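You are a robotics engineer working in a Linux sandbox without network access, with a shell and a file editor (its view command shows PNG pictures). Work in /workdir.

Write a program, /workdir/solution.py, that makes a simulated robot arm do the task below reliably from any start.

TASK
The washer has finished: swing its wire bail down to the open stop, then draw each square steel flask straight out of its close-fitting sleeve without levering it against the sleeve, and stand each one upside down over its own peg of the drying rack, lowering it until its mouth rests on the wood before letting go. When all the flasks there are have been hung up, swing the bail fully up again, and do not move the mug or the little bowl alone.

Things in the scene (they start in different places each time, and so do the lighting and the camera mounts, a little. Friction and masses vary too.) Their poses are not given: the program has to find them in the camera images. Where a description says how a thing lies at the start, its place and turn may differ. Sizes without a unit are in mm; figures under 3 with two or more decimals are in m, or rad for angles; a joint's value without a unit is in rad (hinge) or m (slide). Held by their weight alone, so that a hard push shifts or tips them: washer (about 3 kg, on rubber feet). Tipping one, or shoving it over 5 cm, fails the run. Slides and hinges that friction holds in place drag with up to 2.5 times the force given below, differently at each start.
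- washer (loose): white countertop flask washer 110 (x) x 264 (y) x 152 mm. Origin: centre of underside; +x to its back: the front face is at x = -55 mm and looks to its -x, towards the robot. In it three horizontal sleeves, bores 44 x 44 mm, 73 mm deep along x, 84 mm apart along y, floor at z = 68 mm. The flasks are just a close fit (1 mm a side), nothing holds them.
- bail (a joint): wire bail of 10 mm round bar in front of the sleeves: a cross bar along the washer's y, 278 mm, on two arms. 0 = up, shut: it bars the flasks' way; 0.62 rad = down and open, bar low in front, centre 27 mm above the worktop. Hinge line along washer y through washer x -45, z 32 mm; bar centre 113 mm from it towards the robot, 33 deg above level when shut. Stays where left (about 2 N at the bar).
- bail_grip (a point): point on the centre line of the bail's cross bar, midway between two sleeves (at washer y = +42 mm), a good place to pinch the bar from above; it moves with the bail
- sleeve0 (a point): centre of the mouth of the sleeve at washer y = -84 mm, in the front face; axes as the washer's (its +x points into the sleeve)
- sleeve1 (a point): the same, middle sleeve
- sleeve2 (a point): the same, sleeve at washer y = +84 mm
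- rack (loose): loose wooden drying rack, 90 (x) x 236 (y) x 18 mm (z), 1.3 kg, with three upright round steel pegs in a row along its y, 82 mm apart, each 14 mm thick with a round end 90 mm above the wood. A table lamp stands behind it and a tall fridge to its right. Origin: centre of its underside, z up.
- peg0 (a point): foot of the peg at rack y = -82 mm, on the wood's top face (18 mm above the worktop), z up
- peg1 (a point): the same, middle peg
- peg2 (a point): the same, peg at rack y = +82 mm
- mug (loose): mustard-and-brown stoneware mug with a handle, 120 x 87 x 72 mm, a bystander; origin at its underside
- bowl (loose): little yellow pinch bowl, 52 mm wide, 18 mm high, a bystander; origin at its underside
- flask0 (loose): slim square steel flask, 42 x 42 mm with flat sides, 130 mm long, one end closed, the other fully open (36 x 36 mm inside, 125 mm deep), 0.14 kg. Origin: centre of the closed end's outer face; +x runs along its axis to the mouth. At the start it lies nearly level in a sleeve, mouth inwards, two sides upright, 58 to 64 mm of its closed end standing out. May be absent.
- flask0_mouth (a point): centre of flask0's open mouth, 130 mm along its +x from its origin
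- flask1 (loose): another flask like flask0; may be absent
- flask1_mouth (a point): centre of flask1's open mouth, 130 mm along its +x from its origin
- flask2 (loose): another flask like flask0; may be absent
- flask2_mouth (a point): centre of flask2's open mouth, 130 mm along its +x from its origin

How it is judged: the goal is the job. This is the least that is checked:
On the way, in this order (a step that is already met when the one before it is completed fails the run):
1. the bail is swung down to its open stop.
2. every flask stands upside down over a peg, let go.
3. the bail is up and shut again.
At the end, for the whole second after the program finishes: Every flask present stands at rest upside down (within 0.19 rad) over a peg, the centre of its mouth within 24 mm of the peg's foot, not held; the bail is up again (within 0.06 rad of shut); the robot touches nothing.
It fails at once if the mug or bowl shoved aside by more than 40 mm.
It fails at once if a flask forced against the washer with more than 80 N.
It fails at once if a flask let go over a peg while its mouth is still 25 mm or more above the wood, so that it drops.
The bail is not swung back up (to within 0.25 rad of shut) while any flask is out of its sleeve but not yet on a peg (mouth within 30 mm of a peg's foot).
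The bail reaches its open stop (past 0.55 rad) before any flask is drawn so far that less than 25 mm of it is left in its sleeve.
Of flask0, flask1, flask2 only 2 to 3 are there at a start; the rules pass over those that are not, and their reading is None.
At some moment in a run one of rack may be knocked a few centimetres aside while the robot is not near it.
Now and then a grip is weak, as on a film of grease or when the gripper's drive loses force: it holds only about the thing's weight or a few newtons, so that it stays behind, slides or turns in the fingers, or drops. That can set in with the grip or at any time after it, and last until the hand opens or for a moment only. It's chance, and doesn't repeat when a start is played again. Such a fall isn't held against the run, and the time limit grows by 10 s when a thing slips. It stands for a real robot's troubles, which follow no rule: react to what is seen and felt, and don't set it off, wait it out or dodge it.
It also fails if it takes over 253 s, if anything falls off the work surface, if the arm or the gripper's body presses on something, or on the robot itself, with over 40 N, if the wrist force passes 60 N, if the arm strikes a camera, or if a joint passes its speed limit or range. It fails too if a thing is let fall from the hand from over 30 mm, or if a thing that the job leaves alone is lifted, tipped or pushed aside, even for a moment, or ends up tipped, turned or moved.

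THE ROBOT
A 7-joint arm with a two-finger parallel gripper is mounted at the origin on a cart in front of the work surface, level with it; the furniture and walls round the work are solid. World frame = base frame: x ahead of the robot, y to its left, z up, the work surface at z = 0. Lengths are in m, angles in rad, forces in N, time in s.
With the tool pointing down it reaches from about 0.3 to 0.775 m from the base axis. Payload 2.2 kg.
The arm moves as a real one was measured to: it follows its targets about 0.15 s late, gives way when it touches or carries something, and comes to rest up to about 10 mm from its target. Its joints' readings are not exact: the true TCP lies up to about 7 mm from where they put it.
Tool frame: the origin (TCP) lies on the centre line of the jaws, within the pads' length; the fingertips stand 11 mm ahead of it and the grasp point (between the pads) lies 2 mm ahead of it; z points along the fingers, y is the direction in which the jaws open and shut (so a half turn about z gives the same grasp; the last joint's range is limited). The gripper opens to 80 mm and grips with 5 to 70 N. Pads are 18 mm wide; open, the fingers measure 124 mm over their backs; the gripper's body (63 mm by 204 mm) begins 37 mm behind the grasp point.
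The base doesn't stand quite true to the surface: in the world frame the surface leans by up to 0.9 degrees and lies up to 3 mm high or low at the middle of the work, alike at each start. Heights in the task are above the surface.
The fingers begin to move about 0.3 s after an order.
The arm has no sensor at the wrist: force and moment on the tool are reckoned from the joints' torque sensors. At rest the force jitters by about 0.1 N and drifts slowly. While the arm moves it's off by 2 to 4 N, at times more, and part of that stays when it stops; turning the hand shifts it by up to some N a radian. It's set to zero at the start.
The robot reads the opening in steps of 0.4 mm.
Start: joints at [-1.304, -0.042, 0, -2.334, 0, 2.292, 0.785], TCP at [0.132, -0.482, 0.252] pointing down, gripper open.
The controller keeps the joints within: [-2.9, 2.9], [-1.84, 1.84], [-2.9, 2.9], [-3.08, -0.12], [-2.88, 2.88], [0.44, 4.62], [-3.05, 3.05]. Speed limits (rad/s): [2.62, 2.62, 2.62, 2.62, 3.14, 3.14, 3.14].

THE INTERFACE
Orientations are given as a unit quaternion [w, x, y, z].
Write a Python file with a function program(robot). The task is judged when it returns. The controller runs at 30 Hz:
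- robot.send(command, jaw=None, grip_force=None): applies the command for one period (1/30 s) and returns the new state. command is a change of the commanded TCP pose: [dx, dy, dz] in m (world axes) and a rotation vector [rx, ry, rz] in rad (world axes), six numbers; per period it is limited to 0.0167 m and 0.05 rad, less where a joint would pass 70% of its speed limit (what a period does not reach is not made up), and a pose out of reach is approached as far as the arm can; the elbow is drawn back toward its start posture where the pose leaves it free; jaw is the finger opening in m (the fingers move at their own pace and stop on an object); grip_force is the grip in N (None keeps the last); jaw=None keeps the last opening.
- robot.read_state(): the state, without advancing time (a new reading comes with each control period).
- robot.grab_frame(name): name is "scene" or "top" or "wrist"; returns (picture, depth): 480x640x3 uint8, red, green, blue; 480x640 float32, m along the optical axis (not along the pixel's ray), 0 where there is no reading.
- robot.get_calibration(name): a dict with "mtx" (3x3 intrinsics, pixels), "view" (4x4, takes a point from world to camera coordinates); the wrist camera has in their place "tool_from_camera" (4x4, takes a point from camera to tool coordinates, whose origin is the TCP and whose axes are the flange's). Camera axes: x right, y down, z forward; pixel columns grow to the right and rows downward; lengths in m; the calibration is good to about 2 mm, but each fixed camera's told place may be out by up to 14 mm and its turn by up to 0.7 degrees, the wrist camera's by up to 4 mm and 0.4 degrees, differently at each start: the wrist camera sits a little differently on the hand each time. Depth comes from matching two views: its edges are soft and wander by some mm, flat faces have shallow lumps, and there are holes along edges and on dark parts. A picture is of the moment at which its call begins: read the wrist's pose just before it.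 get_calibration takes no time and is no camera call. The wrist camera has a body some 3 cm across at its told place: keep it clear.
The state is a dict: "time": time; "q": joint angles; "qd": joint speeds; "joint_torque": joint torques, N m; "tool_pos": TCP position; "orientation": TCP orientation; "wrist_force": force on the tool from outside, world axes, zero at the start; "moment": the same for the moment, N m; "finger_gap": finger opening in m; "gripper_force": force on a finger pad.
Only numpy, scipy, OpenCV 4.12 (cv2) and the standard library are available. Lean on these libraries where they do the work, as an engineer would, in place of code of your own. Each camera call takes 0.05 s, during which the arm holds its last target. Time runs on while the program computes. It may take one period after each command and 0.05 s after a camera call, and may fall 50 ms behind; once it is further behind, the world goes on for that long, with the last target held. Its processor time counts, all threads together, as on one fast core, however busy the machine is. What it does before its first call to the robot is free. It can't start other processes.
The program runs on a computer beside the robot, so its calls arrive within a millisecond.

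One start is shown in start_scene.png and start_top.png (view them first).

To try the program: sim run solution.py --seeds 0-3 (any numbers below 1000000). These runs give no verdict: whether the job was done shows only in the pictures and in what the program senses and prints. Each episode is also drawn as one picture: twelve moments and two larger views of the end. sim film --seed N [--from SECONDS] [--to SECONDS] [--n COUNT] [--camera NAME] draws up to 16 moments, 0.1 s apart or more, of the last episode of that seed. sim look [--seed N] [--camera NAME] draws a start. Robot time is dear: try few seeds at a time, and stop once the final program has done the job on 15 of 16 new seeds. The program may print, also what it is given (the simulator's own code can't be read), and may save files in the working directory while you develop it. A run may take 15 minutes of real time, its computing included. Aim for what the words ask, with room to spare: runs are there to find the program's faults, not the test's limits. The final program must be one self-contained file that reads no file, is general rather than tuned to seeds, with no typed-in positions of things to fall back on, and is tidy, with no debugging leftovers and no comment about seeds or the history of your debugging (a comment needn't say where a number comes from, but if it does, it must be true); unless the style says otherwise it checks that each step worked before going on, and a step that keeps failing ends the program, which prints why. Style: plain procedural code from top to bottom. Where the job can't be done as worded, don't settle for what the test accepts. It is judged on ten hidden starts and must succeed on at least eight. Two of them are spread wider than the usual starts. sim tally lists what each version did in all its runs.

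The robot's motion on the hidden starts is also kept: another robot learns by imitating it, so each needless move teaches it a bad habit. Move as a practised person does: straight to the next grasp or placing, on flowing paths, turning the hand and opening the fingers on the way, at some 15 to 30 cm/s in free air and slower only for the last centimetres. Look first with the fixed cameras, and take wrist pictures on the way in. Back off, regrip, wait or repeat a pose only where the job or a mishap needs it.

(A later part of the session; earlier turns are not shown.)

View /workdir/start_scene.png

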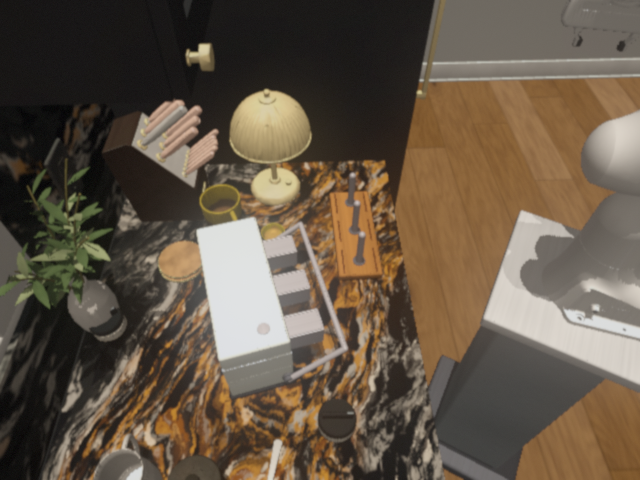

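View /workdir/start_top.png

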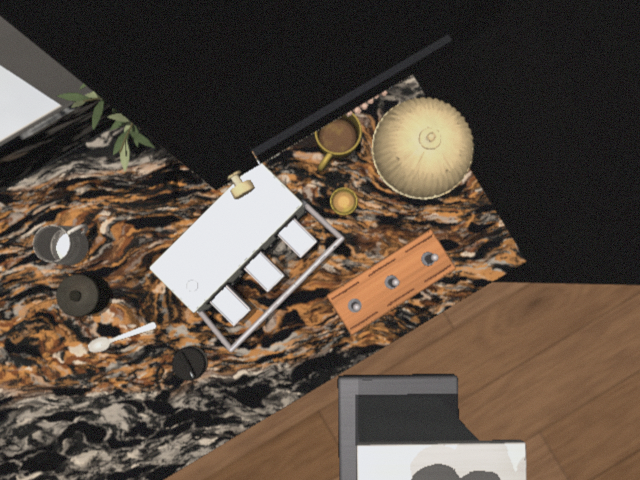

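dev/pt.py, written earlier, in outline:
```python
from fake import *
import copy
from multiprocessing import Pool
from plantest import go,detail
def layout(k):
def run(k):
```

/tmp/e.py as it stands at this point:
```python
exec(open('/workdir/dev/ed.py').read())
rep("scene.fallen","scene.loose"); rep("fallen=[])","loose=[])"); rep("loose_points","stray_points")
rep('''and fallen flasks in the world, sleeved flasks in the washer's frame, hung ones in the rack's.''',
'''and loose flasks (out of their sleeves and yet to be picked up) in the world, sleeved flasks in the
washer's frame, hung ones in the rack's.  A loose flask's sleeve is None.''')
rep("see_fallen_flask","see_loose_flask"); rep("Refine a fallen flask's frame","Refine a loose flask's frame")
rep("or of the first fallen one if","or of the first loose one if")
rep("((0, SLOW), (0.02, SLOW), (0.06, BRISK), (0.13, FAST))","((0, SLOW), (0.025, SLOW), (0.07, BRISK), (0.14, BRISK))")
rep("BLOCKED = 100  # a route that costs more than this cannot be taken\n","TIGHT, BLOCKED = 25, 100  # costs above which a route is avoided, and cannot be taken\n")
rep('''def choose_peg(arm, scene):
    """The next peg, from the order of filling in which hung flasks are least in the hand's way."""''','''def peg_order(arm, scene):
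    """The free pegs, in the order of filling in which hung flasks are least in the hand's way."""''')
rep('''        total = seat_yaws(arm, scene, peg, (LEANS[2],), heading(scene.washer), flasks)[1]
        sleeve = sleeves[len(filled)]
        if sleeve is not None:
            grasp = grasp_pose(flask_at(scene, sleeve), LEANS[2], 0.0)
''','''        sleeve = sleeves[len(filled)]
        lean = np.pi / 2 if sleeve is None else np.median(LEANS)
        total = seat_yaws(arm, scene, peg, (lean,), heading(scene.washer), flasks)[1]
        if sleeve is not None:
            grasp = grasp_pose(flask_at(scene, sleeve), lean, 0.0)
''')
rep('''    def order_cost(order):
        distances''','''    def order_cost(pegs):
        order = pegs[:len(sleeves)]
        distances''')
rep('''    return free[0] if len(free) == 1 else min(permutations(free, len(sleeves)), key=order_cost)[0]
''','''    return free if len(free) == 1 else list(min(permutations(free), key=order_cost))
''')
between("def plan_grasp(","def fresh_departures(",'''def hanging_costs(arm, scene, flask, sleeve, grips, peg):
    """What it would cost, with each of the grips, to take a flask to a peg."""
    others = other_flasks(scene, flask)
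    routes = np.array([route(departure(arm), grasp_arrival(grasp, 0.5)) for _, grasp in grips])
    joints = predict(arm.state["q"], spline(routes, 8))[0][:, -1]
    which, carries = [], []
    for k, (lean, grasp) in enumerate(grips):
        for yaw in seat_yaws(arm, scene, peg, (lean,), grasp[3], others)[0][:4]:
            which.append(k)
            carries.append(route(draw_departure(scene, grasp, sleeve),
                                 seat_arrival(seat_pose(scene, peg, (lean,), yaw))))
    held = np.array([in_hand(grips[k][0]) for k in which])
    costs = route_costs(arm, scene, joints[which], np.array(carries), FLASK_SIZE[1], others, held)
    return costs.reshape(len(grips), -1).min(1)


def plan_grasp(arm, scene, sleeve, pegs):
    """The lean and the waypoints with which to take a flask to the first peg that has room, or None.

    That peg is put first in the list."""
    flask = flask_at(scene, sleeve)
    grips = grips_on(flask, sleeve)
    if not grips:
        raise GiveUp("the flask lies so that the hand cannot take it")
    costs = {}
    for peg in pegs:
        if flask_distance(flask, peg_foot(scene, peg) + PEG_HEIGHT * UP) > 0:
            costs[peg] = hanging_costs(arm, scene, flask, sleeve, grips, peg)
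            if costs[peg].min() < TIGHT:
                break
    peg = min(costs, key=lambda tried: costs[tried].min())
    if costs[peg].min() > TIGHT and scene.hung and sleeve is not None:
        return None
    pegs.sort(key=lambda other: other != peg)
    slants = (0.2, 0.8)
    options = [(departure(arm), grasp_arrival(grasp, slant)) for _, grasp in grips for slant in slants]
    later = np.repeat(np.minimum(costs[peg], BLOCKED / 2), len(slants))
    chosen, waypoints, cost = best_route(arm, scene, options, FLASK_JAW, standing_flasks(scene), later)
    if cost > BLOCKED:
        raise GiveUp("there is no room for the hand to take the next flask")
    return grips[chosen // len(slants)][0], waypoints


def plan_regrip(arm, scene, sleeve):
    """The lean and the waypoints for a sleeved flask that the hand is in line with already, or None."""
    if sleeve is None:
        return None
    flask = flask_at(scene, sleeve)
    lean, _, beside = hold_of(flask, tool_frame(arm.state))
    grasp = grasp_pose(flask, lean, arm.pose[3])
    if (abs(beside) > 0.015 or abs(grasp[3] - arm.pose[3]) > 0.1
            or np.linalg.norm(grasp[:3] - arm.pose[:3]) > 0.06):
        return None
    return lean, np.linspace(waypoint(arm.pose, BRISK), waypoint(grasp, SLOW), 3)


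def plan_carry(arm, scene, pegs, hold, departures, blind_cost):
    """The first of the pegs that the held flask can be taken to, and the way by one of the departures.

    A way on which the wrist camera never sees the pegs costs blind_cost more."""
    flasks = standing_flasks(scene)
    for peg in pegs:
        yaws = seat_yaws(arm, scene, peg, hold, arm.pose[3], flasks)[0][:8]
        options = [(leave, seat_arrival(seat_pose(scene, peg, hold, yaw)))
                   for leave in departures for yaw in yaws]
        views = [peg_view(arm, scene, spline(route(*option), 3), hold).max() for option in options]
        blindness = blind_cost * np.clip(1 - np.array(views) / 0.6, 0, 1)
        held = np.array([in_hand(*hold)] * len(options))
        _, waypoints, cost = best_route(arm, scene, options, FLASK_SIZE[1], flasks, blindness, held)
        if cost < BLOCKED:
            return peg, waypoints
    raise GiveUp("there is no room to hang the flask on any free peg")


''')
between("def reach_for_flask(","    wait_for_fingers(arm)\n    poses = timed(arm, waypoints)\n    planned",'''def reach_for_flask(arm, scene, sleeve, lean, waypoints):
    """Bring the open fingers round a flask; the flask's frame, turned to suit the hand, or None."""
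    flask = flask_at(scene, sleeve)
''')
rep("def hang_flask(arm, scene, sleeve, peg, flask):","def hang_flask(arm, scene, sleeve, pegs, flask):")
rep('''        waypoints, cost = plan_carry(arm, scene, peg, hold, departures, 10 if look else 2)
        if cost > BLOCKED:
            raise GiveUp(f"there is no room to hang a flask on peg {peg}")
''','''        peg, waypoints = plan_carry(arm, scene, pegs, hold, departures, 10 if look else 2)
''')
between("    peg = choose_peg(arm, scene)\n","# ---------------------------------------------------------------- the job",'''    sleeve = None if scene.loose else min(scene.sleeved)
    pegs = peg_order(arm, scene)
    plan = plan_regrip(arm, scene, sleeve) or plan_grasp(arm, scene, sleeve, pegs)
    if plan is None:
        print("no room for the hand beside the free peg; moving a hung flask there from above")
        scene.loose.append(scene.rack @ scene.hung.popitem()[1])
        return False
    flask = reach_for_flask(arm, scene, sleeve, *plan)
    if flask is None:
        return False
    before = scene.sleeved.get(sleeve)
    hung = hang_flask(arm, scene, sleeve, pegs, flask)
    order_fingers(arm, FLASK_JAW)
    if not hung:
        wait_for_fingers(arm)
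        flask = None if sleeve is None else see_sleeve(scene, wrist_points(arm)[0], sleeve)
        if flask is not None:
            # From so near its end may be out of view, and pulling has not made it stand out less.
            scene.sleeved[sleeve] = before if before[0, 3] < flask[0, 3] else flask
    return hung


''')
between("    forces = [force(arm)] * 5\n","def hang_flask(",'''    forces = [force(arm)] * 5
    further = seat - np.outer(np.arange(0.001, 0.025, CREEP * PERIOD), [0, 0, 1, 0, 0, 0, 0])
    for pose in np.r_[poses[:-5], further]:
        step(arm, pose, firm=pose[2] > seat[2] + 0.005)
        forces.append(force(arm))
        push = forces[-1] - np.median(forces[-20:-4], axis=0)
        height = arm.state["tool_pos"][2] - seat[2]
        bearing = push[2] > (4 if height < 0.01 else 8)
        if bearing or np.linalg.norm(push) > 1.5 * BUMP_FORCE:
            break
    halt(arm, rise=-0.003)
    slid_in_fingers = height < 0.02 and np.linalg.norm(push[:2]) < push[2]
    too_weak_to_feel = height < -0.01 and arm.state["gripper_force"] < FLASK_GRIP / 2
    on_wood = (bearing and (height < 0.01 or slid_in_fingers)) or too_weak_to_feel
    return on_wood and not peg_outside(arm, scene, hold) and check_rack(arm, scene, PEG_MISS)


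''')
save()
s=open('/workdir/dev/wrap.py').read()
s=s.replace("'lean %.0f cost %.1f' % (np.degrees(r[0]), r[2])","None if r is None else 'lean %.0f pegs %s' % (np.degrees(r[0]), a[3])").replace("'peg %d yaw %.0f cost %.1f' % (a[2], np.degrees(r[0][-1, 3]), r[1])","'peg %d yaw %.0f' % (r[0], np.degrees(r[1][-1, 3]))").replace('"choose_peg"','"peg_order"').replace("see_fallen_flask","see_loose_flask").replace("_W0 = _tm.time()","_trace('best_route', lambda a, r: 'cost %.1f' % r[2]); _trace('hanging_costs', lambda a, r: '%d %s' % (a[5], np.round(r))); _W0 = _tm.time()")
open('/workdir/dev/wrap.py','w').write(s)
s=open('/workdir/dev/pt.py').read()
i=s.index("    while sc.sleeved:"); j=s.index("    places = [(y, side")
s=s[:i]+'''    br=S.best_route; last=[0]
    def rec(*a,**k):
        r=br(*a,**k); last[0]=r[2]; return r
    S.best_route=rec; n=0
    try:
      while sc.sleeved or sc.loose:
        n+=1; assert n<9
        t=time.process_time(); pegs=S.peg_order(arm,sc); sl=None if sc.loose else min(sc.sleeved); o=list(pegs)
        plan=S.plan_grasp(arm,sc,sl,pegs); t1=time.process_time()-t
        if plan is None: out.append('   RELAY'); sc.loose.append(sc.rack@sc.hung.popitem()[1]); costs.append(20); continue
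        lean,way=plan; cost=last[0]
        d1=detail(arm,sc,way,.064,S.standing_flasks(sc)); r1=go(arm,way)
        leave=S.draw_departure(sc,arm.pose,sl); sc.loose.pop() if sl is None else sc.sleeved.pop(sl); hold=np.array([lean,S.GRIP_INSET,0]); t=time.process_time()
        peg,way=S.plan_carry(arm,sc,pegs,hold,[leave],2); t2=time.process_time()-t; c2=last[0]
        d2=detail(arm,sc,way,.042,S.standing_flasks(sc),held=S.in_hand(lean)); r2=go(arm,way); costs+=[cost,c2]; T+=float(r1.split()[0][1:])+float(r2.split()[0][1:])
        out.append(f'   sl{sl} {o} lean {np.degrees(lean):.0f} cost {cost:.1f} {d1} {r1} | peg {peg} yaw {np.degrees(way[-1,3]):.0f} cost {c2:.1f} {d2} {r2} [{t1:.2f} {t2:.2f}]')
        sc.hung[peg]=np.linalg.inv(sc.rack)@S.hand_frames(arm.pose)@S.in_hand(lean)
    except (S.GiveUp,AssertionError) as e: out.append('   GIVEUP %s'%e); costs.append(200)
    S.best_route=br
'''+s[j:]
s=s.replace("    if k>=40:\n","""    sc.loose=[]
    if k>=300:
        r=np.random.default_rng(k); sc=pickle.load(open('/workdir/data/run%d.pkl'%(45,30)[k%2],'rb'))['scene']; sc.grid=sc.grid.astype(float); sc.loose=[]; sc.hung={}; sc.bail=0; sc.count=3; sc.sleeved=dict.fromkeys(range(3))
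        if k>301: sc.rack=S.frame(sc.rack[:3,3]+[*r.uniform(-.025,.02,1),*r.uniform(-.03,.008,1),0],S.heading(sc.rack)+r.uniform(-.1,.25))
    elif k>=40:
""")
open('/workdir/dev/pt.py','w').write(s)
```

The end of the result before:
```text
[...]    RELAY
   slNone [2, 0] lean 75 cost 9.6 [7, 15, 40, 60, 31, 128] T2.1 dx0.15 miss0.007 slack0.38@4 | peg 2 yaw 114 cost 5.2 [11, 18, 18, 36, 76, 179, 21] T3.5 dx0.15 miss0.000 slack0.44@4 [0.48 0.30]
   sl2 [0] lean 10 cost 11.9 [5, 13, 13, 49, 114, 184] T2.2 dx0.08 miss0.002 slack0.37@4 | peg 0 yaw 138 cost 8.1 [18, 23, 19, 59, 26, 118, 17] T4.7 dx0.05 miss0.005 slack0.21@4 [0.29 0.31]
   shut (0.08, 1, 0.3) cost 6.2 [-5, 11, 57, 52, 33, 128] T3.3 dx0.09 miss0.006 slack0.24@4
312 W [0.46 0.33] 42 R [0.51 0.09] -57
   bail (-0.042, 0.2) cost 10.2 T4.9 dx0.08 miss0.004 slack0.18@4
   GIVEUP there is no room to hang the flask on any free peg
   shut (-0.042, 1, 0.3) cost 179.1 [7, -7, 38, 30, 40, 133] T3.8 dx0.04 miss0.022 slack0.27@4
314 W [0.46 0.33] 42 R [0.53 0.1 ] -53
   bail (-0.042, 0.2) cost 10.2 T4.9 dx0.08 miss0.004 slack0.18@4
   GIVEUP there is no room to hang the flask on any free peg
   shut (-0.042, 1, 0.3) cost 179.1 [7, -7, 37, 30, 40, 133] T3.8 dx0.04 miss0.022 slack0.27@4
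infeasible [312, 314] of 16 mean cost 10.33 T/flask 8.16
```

```bash
cd /workdir && cat > dev/t17.py <<'E'
from pt import *
for k in (312,314):
    arm,sc=layout(k)
    places = [(y, pitch) for y in (-0.042, 0.0, 0.042, 0.084, 0.115) for pitch in (0.1, 0.2)]
    c,way,cost=S.best_route(arm,sc,[([S.waypoint(arm.pose,S.FAST)]*3,S.pressing_arrival(sc,*p)) for p in places],.064,S.standing_flasks(sc),bail=False); go(arm,way); sc.bail=.62
    pegs=S.peg_order(arm,sc); fl=S.flask_at(sc,0); print(k,pegs)
    for p in pegs: print('  ',p,S.hanging_costs(arm,sc,fl,0,S.grips_on(fl,0),p))
    lean,way=S.plan_grasp(arm,sc,0,pegs); print(np.degrees(lean),pegs,go(arm,way),arm.state['q'])
    leave=S.draw_departure(sc,arm.pose,0); sc.sleeved.pop(0)
    for p in pegs:
        hold=(lean,.017,0); y=S.seat_yaws(arm,sc,p,hold,arm.pose[3],S.standing_flasks(sc))[0][:8]
        R=np.array([S.route(leave,S.seat_arrival(S.seat_pose(sc,p,hold,a))) for a in y]); tr,sec,dx,ms=S.predict(arm.state['q'],S.spline(R,8))
        print('  ',p,np.degrees(y),S.route_costs(arm,sc,arm.state['q'],R,.042,S.standing_flasks(sc),np.array([S.in_hand(*hold)]*8)),dx,ms, detail(arm,sc,R[0],.042,S.standing_flasks(sc),held=S.in_hand(*hold)))
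E
python3 dev/t17.py
```

```text
312 [2, 1, 0]
   2 [415.59 431.9  253.68 148.54  14.63]
   1 [8.2  7.96 8.85 8.72 7.99]
   0 [5.19 6.36 7.49 7.32 7.52]
41.0 [2, 1, 0] T1.8 dx0.05 miss0.004 slack0.27@4 [-0.48  0.7   0.77 -2.71 -0.02  3.9   0.07]
   2 [155.02 163.02  91.02  83.02 171.02 147.02 131.02 123.02] [118.47 167.13 719.26 805.98 403.94 518.67 517.4  517.76] [0.01 0.01 0.01 0.01 0.01 0.01 0.01 0.01] [0.09 0.09 0.09 0.09 0.09 0.09 0.09 0.09] [25, 3, 2, 22, 11, 83, 15]
   1 [ 123.02  179.02  131.02  171.02 -124.98  115.02 -132.98  139.02] [112.19 112.43 112.78 112.67 112.94 113.74 113.47 114.03] [0.01 0.01 0.01 0.01 0.01 0.01 0.01 0.01] [0.09 0.09 0.09 0.09 0.08 0.09 0.08 0.09] [25, 13, 22, 30, 11, 83, 21]
   0 [ 59.02  67.02  51.02  75.02  83.02  91.02  99.02 107.02] [111.55 111.55 111.81 111.55 111.55 111.6  111.67 111.83] [0.01 0.01 0.01 0.01 0.01 0.01 0.01 0.01] [0.09 0.09 0.09 0.09 0.09 0.09 0.09 0.09] [25, 13, 27, 41, 11, 83, 21]
314 [1, 2, 0]
   1 [10.74 11.48 11.73 10.55  9.42]
   2 [661.49 699.02 697.45 415.15 301.7 ]
   0 [5.36 6.51 7.6  7.38 7.61]
41.0 [1, 2, 0] T1.8 dx0.05 miss0.004 slack0.27@4 [-0.48  0.7   0.77 -2.71 -0.02  3.9   0.07]
   1 [ 131.02 -156.98  139.02 -148.98 -140.98  179.02 -132.98  147.02] [113.26 394.76 113.97 117.28 114.19 114.43 114.41 115.67] [0.01 0.01 0.01 0.01 0.01 0.01 0.01 0.01] [0.09 0.08 0.09 0.08 0.08 0.09 0.08 0.09] [25, 11, 14, 30, 11, 83, 21]
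   2 [163.02  75.02 131.02  59.02 179.02 187.02 123.02  67.02] [ 405.54  986.53  520.22 1363.03  517.34  517.04  521.16 1137.33] [0.01 0.01 0.01 0.01 0.01 0.01 0.01 0.01] [0.09 0.09 0.09 0.08 0.09 0.09 0.09 0.09] [22, -8, -5, 20, 11, 83, 6]
   0 [ 91.02  59.02  99.02  67.02 107.02 115.02 123.02  83.02] [111.52 112.01 112.31 111.98 112.08 111.71 111.79 112.21] [0.01 0.01 0.01 0.01 0.01 0.01 0.01 0.01] [0.09 0.09 0.09 0.09 0.09 0.09 0.09 0.09] [25, 18, 24, 43, 11, 83, 21]
```

```bash
cd /workdir && cat > /tmp/e.py <<'E'
exec(open('/workdir/dev/ed.py').read())
between("def plan_grasp(","def plan_regrip(",'''def plan_grasp(arm, scene, sleeve, pegs):
    """The lean and the waypoints with which to take a flask to the first peg that has room.

    That peg is put first in the list.  None if a hung flask should be moved to it from above."""
    flask, flasks = flask_at(scene, sleeve), standing_flasks(scene)
    grips = grips_on(flask, sleeve)
    if not grips:
        raise GiveUp("the flask lies so that the hand cannot take it")
    costs = {}
    for peg in pegs:
        if flask_distance(flask, peg_foot(scene, peg) + PEG_HEIGHT * UP) > 0:
            costs[peg] = hanging_costs(arm, scene, flask, sleeve, grips, peg)
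            if costs[peg].min() < TIGHT:
                break
    peg = min(costs, key=lambda tried: costs[tried].min())
    if sleeve is not None and scene.hung and costs[peg].min() > TIGHT:
        from_above = seat_yaws(arm, scene, peg, (np.pi / 2,), arm.pose[3], flasks)[1]
        if from_above + TIGHT / 2 < costs[peg].min():
            return None
    pegs.sort(key=lambda other: other != peg)
    slants = (0.2, 0.8)
    draws = [draw_departure(scene, grasp, sleeve) for _, grasp in grips]
    options = [(departure(arm), grasp_arrival(grasp, slant) + draw)
               for (_, grasp), draw in zip(grips, draws) for slant in slants]
    later = np.repeat(np.minimum(costs[peg], BLOCKED / 2), len(slants))
    chosen, waypoints, cost = best_route(arm, scene, options, FLASK_JAW, flasks, later)
    if cost > BLOCKED:
        raise GiveUp("there is no room for the hand to take the next flask")
    return grips[chosen // len(slants)][0], waypoints[:-len(draws[0])]


''')
rep("TIGHT, BLOCKED = 25, 100","TIGHT, BLOCKED = 17, 100")
save()
E
python3 /tmp/e.py; export OMP_NUM_THREADS=1; python3 dev/pt.py "range(300,324)" 22 | cut -c1-220;  python3 dev/pt.py "range(80)" 22 | cut -c1-220; python3 dev/pt.py "range(200,260)" 100 | grep -E "^[0-9]|GIVE|RELAY|infeas"
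```

```text
305 W [0.47 0.35] 48 R [0.51 0.07] -60
   bail (-0.042, 0.2) cost 9.9 T5.0 dx0.11 miss0.003 slack0.20@4
   sl0 [2, 1, 0] lean 25 cost 22.7 [7, 12, 19, 54, 122, 183] T1.8 dx0.06 miss0.003 slack0.36@4 | peg 2 yaw 137 cost 16.7 [25, 7, 12, -1, 159, 183, 20] T5.1 dx0.06 miss0.020 slack0.36@4 [0.65 0.31]
   sl1 [1, 0] lean 10 cost 14.1 [7, 10, 10, 10, 159, 211] T2.7 dx0.11 miss0.004 slack0.44@4 | peg 1 yaw 137 cost 7.1 [20, 16, 16, 29, 111, 156, 17] T4.6 dx0.07 miss0.004 slack0.28@4 [0.67 0.43]
   sl2 [0] lean 10 cost 14.2 [8, 13, 11, 30, 111, 164] T2.9 dx0.08 miss0.005 slack0.30@4 | peg 0 yaw 129 cost 7.1 [18, 24, 17, 79, 185, 133, 19] T4.5 dx0.06 miss0.004 slack0.22@4 [0.69 0.41]
   shut (0.08, 1, 0.3) cost 5.9 [-5, 12, 54, 53, 142, 132] T3.3 dx0.08 miss0.007 slack0.26@4
306 W [0.46 0.33] 42 R [0.49 0.09] -66
   bail (-0.042, 0.2) cost 10.0 T4.9 dx0.08 miss0.004 slack0.18@4
   sl0 [2, 1, 0] lean 17 cost 34.4 [7, 12, 17, 53, 82, 158] T1.4 dx0.04 miss0.001 slack0.28@4 | peg 2 yaw -142 cost 27.8 [17, 2, -2, 28, 79, 152, 16] T5.8 dx0.05 miss0.013 slack0.26@4 [0.69 0.31]
   sl1 [1, 0] lean 10 cost 19.6 [5, 2, 0, 40, 74, 161] T4.0 dx0.07 miss0.008 slack0.29@4 | peg 1 yaw 170 cost 10.1 [25, 6, 16, 39, 35, 133, 16] T5.2 dx0.05 miss0.014 slack0.21@4 [0.62 0.31]
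   sl2 [0] lean 10 cost 16.3 [8, 13, 10, 46, 35, 138] T3.4 dx0.08 miss0.012 slack0.29@5 | peg 0 yaw 122 cost 7.8 [17, 16, 16, 54, 52, 118, 18] T4.5 dx0.05 miss0.004 slack0.21@4 [0.59 0.39]
   shut (0.08, 1, 0.3) cost 6.1 [-5, 11, 54, 52, 65, 128] T3.3 dx0.09 miss0.007 slack0.24@4
307 W [0.47 0.35] 48 R [0.51 0.07] -56
   bail (-0.042, 0.2) cost 9.2 T5.0 dx0.11 miss0.003 slack0.20@4
   sl0 [2, 1, 0] lean 25 cost 23.7 [7, 12, 22, 54, 122, 183] T1.8 dx0.06 miss0.003 slack0.36@4 | peg 2 yaw 137 cost 17.7 [25, 0, 17, 0, 165, 183, 20] T5.1 dx0.06 miss0.020 slack0.36@4 [0.64 0.30]
   sl1 [1, 0] lean 10 cost 13.3 [7, 3, 12, 10, 141, 211] T2.7 dx0.11 miss0.004 slack0.45@4 | peg 1 yaw 137 cost 6.6 [20, 19, 20, 32, 113, 156, 17] T4.6 dx0.07 miss0.004 slack0.28@4 [0.67 0.31]
   sl2 [0] lean 10 cost 14.1 [8, 13, 12, 33, 113, 164] T2.9 dx0.08 miss0.005 slack0.30@4 | peg 0 yaw 129 cost 7.1 [15, 18, 20, 79, 186, 130, 19] T4.6 dx0.06 miss0.004 slack0.22@4 [0.52 0.38]
   shut (0.08, 1, 0.3) cost 5.9 [-5, 12, 55, 53, 142, 127] T3.3 dx0.08 miss0.006 slack0.26@4
312 W [0.46 0.33] 42 R [0.51 0.09] -57
   bail (-0.042, 0.2) cost 10.2 T4.9 dx0.08 miss0.004 slack0.18@4
   sl0 [2, 1, 0] lean 10 cost 57.3 [7, 13, 9, 49, 85, 159] T1.3 dx0.06 miss0.001 slack0.29@4 | peg 1 yaw 170 cost 9.4 [25, 4, 17, 49, 43, 146, 15] T5.1 dx0.07 miss0.009 slack0.27@5 [0.60 0.54]
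   sl1 [0, 2] lean 10 cost 17.0 [7, 13, 9, 49, 49, 157] T3.3 dx0.07 miss0.010 slack0.27@5 | peg 0 yaw 138 cost 8.8 [17, 23, 17, 73, 19, 119, 18] T4.7 dx0.05 miss0.005 slack0.21@4 [0.48 0.29]
   RELAY
   slNone [2, 0] lean 75 cost 12.1 [7, 15, 50, 64, 23, 124] T2.1 dx0.14 miss0.007 slack0.37@4 | peg 2 yaw 162 cost 5.2 [17, 14, 28, 53, 72, 174, 21] T3.5 dx0.14 miss0.000 slack0.42@4 [0.65 0.26]
   sl2 [0] lean 10 cost 17.4 [8, 13, 9, 49, 119, 185] T2.9 dx0.08 miss0.004 slack0.37@4 | peg 0 yaw 138 cost 8.9 [17, 27, 17, 73, 19, 118, 18] T4.7 dx0.05 miss0.005 slack0.21@4 [0.43 0.29]
   shut (0.08, 1, 0.3) cost 7.0 [-5, 11, 53, 52, 21, 118] T3.3 dx0.09 miss0.006 slack0.24@4
315 W [0.47 0.35] 48 R [0.51 0.08] -63
   bail (-0.042, 0.2) cost 9.0 T5.0 dx0.11 miss0.003 slack0.20@4
   sl0 [2, 1, 0] lean 25 cost 23.0 [7, 12, 21, 54, 122, 183] T1.8 dx0.06 miss0.003 slack0.36@4 | peg 2 yaw -151 cost 15.0 [6, 8, 0, 30, 104, 183, 12] T6.5 dx0.06 miss0.020 slack0.26@5 [0.57 0.27]
   sl1 [1, 0] lean 10 cost 17.5 [0, 8, 3, 49, 104, 210] T4.1 dx0.11 miss0.013 slack0.26@5 | peg 1 yaw 145 cost 8.2 [25, 8, 19, 39, 144, 155, 17] T4.7 dx0.07 miss0.005 slack0.28@4 [0.46 0.26]
   sl2 [0] lean 10 cost 13.9 [8, 13, 14, 40, 144, 164] T2.9 dx0.08 miss0.006 slack0.30@4 | peg 0 yaw 129 cost 7.1 [17, 24, 20, 79, 184, 136, 19] T4.5 dx0.06 miss0.004 slack0.22@4 [0.43 0.25]
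   shut (0.08, 1, 0.3) cost 5.9 [-5, 12, 57, 53, 142, 136] T3.3 dx0.08 miss0.007 slack0.26@4
320 W [0.46 0.33] 42 R [0.53 0.1 ] -64
   bail (-0.042, 0.2) cost 9.8 T4.9 dx0.08 miss0.004 slack0.18@4
   sl0 [2, 1, 0] lean 10 cost 57.1 [7, 13, 10, 49, 85, 159] T1.3 dx0.06 miss0.001 slack0.29@4 | peg 1 yaw 178 cost 11.4 [25, 7, 14, 32, 51, 157, 15] T5.3 dx0.07 miss0.018 slack0.09@5 [0.59 0.56]
   sl1 [0, 2] lean 10 cost 17.2 [7, 12, 10, 39, 52, 162] T3.5 dx0.07 miss0.012 slack0.09@5 | peg 0 yaw 130 cost 7.6 [22, 22, 17, 35, 53, 133, 17] T4.6 dx0.05 miss0.004 slack0.21@4 [0.68 0.37]
   RELAY
   slNone [2, 0] lean 75 cost 11.2 [8, 15, 31, 36, 48, 156] T2.0 dx0.17 miss0.006 slack0.46@4 | peg 2 yaw 138 cost 7.3 [14, 14, 17, 48, 88, 193, 7] T3.5 dx0.17 miss0.000 slack0.48@4 [0.68 0.30]
   sl2 [0] lean 10 cost 15.8 [8, 13, 10, 49, 119, 184] T2.5 dx0.08 miss0.003 slack0.37@4 | peg 0 yaw 130 cost 7.8 [22, 22, 17, 35, 53, 119, 17] T4.6 dx0.05 miss0.005 slack0.21@4 [0.49 0.29]
   shut (0.08, 1, 0.3) cost 6.1 [-5, 11, 53, 36, 59, 128] T3.3 dx0.09 miss0.006 slack0.24@4
321 W [0.47 0.35] 48 R [0.51 0.08] -59
   bail (-0.042, 0.2) cost 10.1 T5.0 dx0.11 miss0.003 slack0.20@4
   sl0 [2, 1, 0] lean 25 cost 26.7 [7, 12, 18, 54, 122, 183] T1.8 dx0.06 miss0.003 slack0.36@4 | peg 2 yaw 137 cost 20.7 [25, 0, 7, 0, 163, 183, 20] T5.1 dx0.06 miss0.020 slack0.36@4 [0.82 0.41]
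   sl1 [1, 0] lean 10 cost 15.4 [7, 3, 6, 9, 172, 211] T2.8 dx0.11 miss0.004 slack0.45@4 | peg 1 yaw 145 cost 7.5 [21, 11, 17, 42, 147, 156, 17] T4.7 dx0.07 miss0.004 slack0.28@4 [0.73 0.42]
   sl2 [0] lean 10 cost 14.6 [8, 13, 10, 43, 147, 164] T2.9 dx0.08 miss0.006 slack0.30@4 | peg 0 yaw 129 cost 7.1 [17, 20, 17, 79, 185, 135, 19] T4.5 dx0.06 miss0.004 slack0.22@4 [0.67 0.40]
   shut (0.08, 1, 0.3) cost 5.9 [-5, 12, 53, 53, 142, 134] T3.3 dx0.08 miss0.007 slack0.26@4
322 W [0.46 0.33] 42 R [0.5  0.09] -63
   bail (-0.042, 0.2) cost 9.7 T4.9 dx0.08 miss0.004 slack0.18@4
   sl0 [2, 1, 0] lean 10 cost 56.8 [7, 13, 11, 49, 85, 159] T1.3 dx0.06 miss0.001 slack0.29@4 | peg 1 yaw 170 cost 9.2 [25, 5, 17, 42, 37, 139, 15] T5.1 dx0.07 miss0.009 slack0.28@4 [0.60 0.53]
   sl1 [0, 2] lean 10 cost 15.4 [7, 13, 11, 49, 40, 149] T3.3 dx0.07 miss0.010 slack0.29@5 | peg 0 yaw 130 cost 7.6 [18, 23, 17, 56, 33, 133, 18] T4.6 dx0.05 miss0.004 slack0.21@4 [0.49 0.27]
   RELAY
   slNone [2, 0] lean 75 cost 10.9 [7, 15, 42, 59, 36, 132] T2.0 dx0.15 miss0.006 slack0.39@4 | peg 2 yaw 170 cost 5.0 [18, 16, 31, 55, 69, 168, 21] T3.5 dx0.16 miss0.001 slack0.41@4 [1.09 0.42]
   sl2 [0] lean 10 cost 15.7 [8, 13, 11, 49, 116, 185] T3.0 dx0.09 miss0.005 slack0.37@4 | peg 0 yaw 130 cost 7.6 [18, 23, 17, 58, 33, 121, 18] T4.6 dx0.05 miss0.004 slack0.21@4 [0.73 0.35]
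   shut (0.08, 1, 0.3) cost 6.1 [-5, 11, 55, 52, 46, 128] T3.3 dx0.09 miss0.006 slack0.24@4
infeasible [] of 24 mean cost 12.24 T/flask 8.32
14 W [0.46 0.36] 49 R [0.49 0.11] -64
   bail (-0.042, 0.2) cost 9.4 T5.0 dx0.10 miss0.004 slack0.20@4
   sl0 [2, 1, 0] lean 25 cost 23.3 [7, 12, 21, 56, 128, 182] T1.5 dx0.05 miss0.002 slack0.36@4 | peg 2 yaw -143 cost 16.6 [17, 0, 0, 40, 104, 168, 18] T5.9 dx0.05 miss0.015 slack0.33@4 [0.58 0.29]
   sl1 [1, 0] lean 10 cost 16.7 [7, 0, 3, 49, 104, 215] T4.1 dx0.12 miss0.008 slack0.38@5 | peg 1 yaw 145 cost 8.6 [24, 7, 17, 38, 120, 159, 17] T4.7 dx0.08 miss0.005 slack0.29@4 [0.46 0.30]
   sl2 [0] lean 10 cost 13.3 [8, 13, 10, 39, 120, 171] T2.9 dx0.09 miss0.005 slack0.32@4 | peg 0 yaw 129 cost 6.4 [17, 26, 17, 79, 141, 137, 20] T4.5 dx0.07 miss0.004 slack0.24@4 [0.43 0.27]
   shut (0.08, 1, 0.3) cost 5.6 [-5, 14, 53, 55, 139, 138] T3.3 dx0.08 miss0.007 slack0.27@4
infeasible [] of 80 mean cost 9.37 T/flask 7.02
225 W [0.54 0.34] 68 R [0.44 0.1 ] 61
   GIVEUP there is no room for the hand to take the next flask
238 W [0.61 0.39] 61 R [0.5  0.06] 36
   GIVEUP there is no room for the hand to take the next flask
255 W [0.58 0.35] 51 R [0.49 0.09] 26
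   GIVEUP there is no room for the hand to take the next flask
infeasible [225, 238, 255] of 60 mean cost 9.24 T/flask 7.18
```

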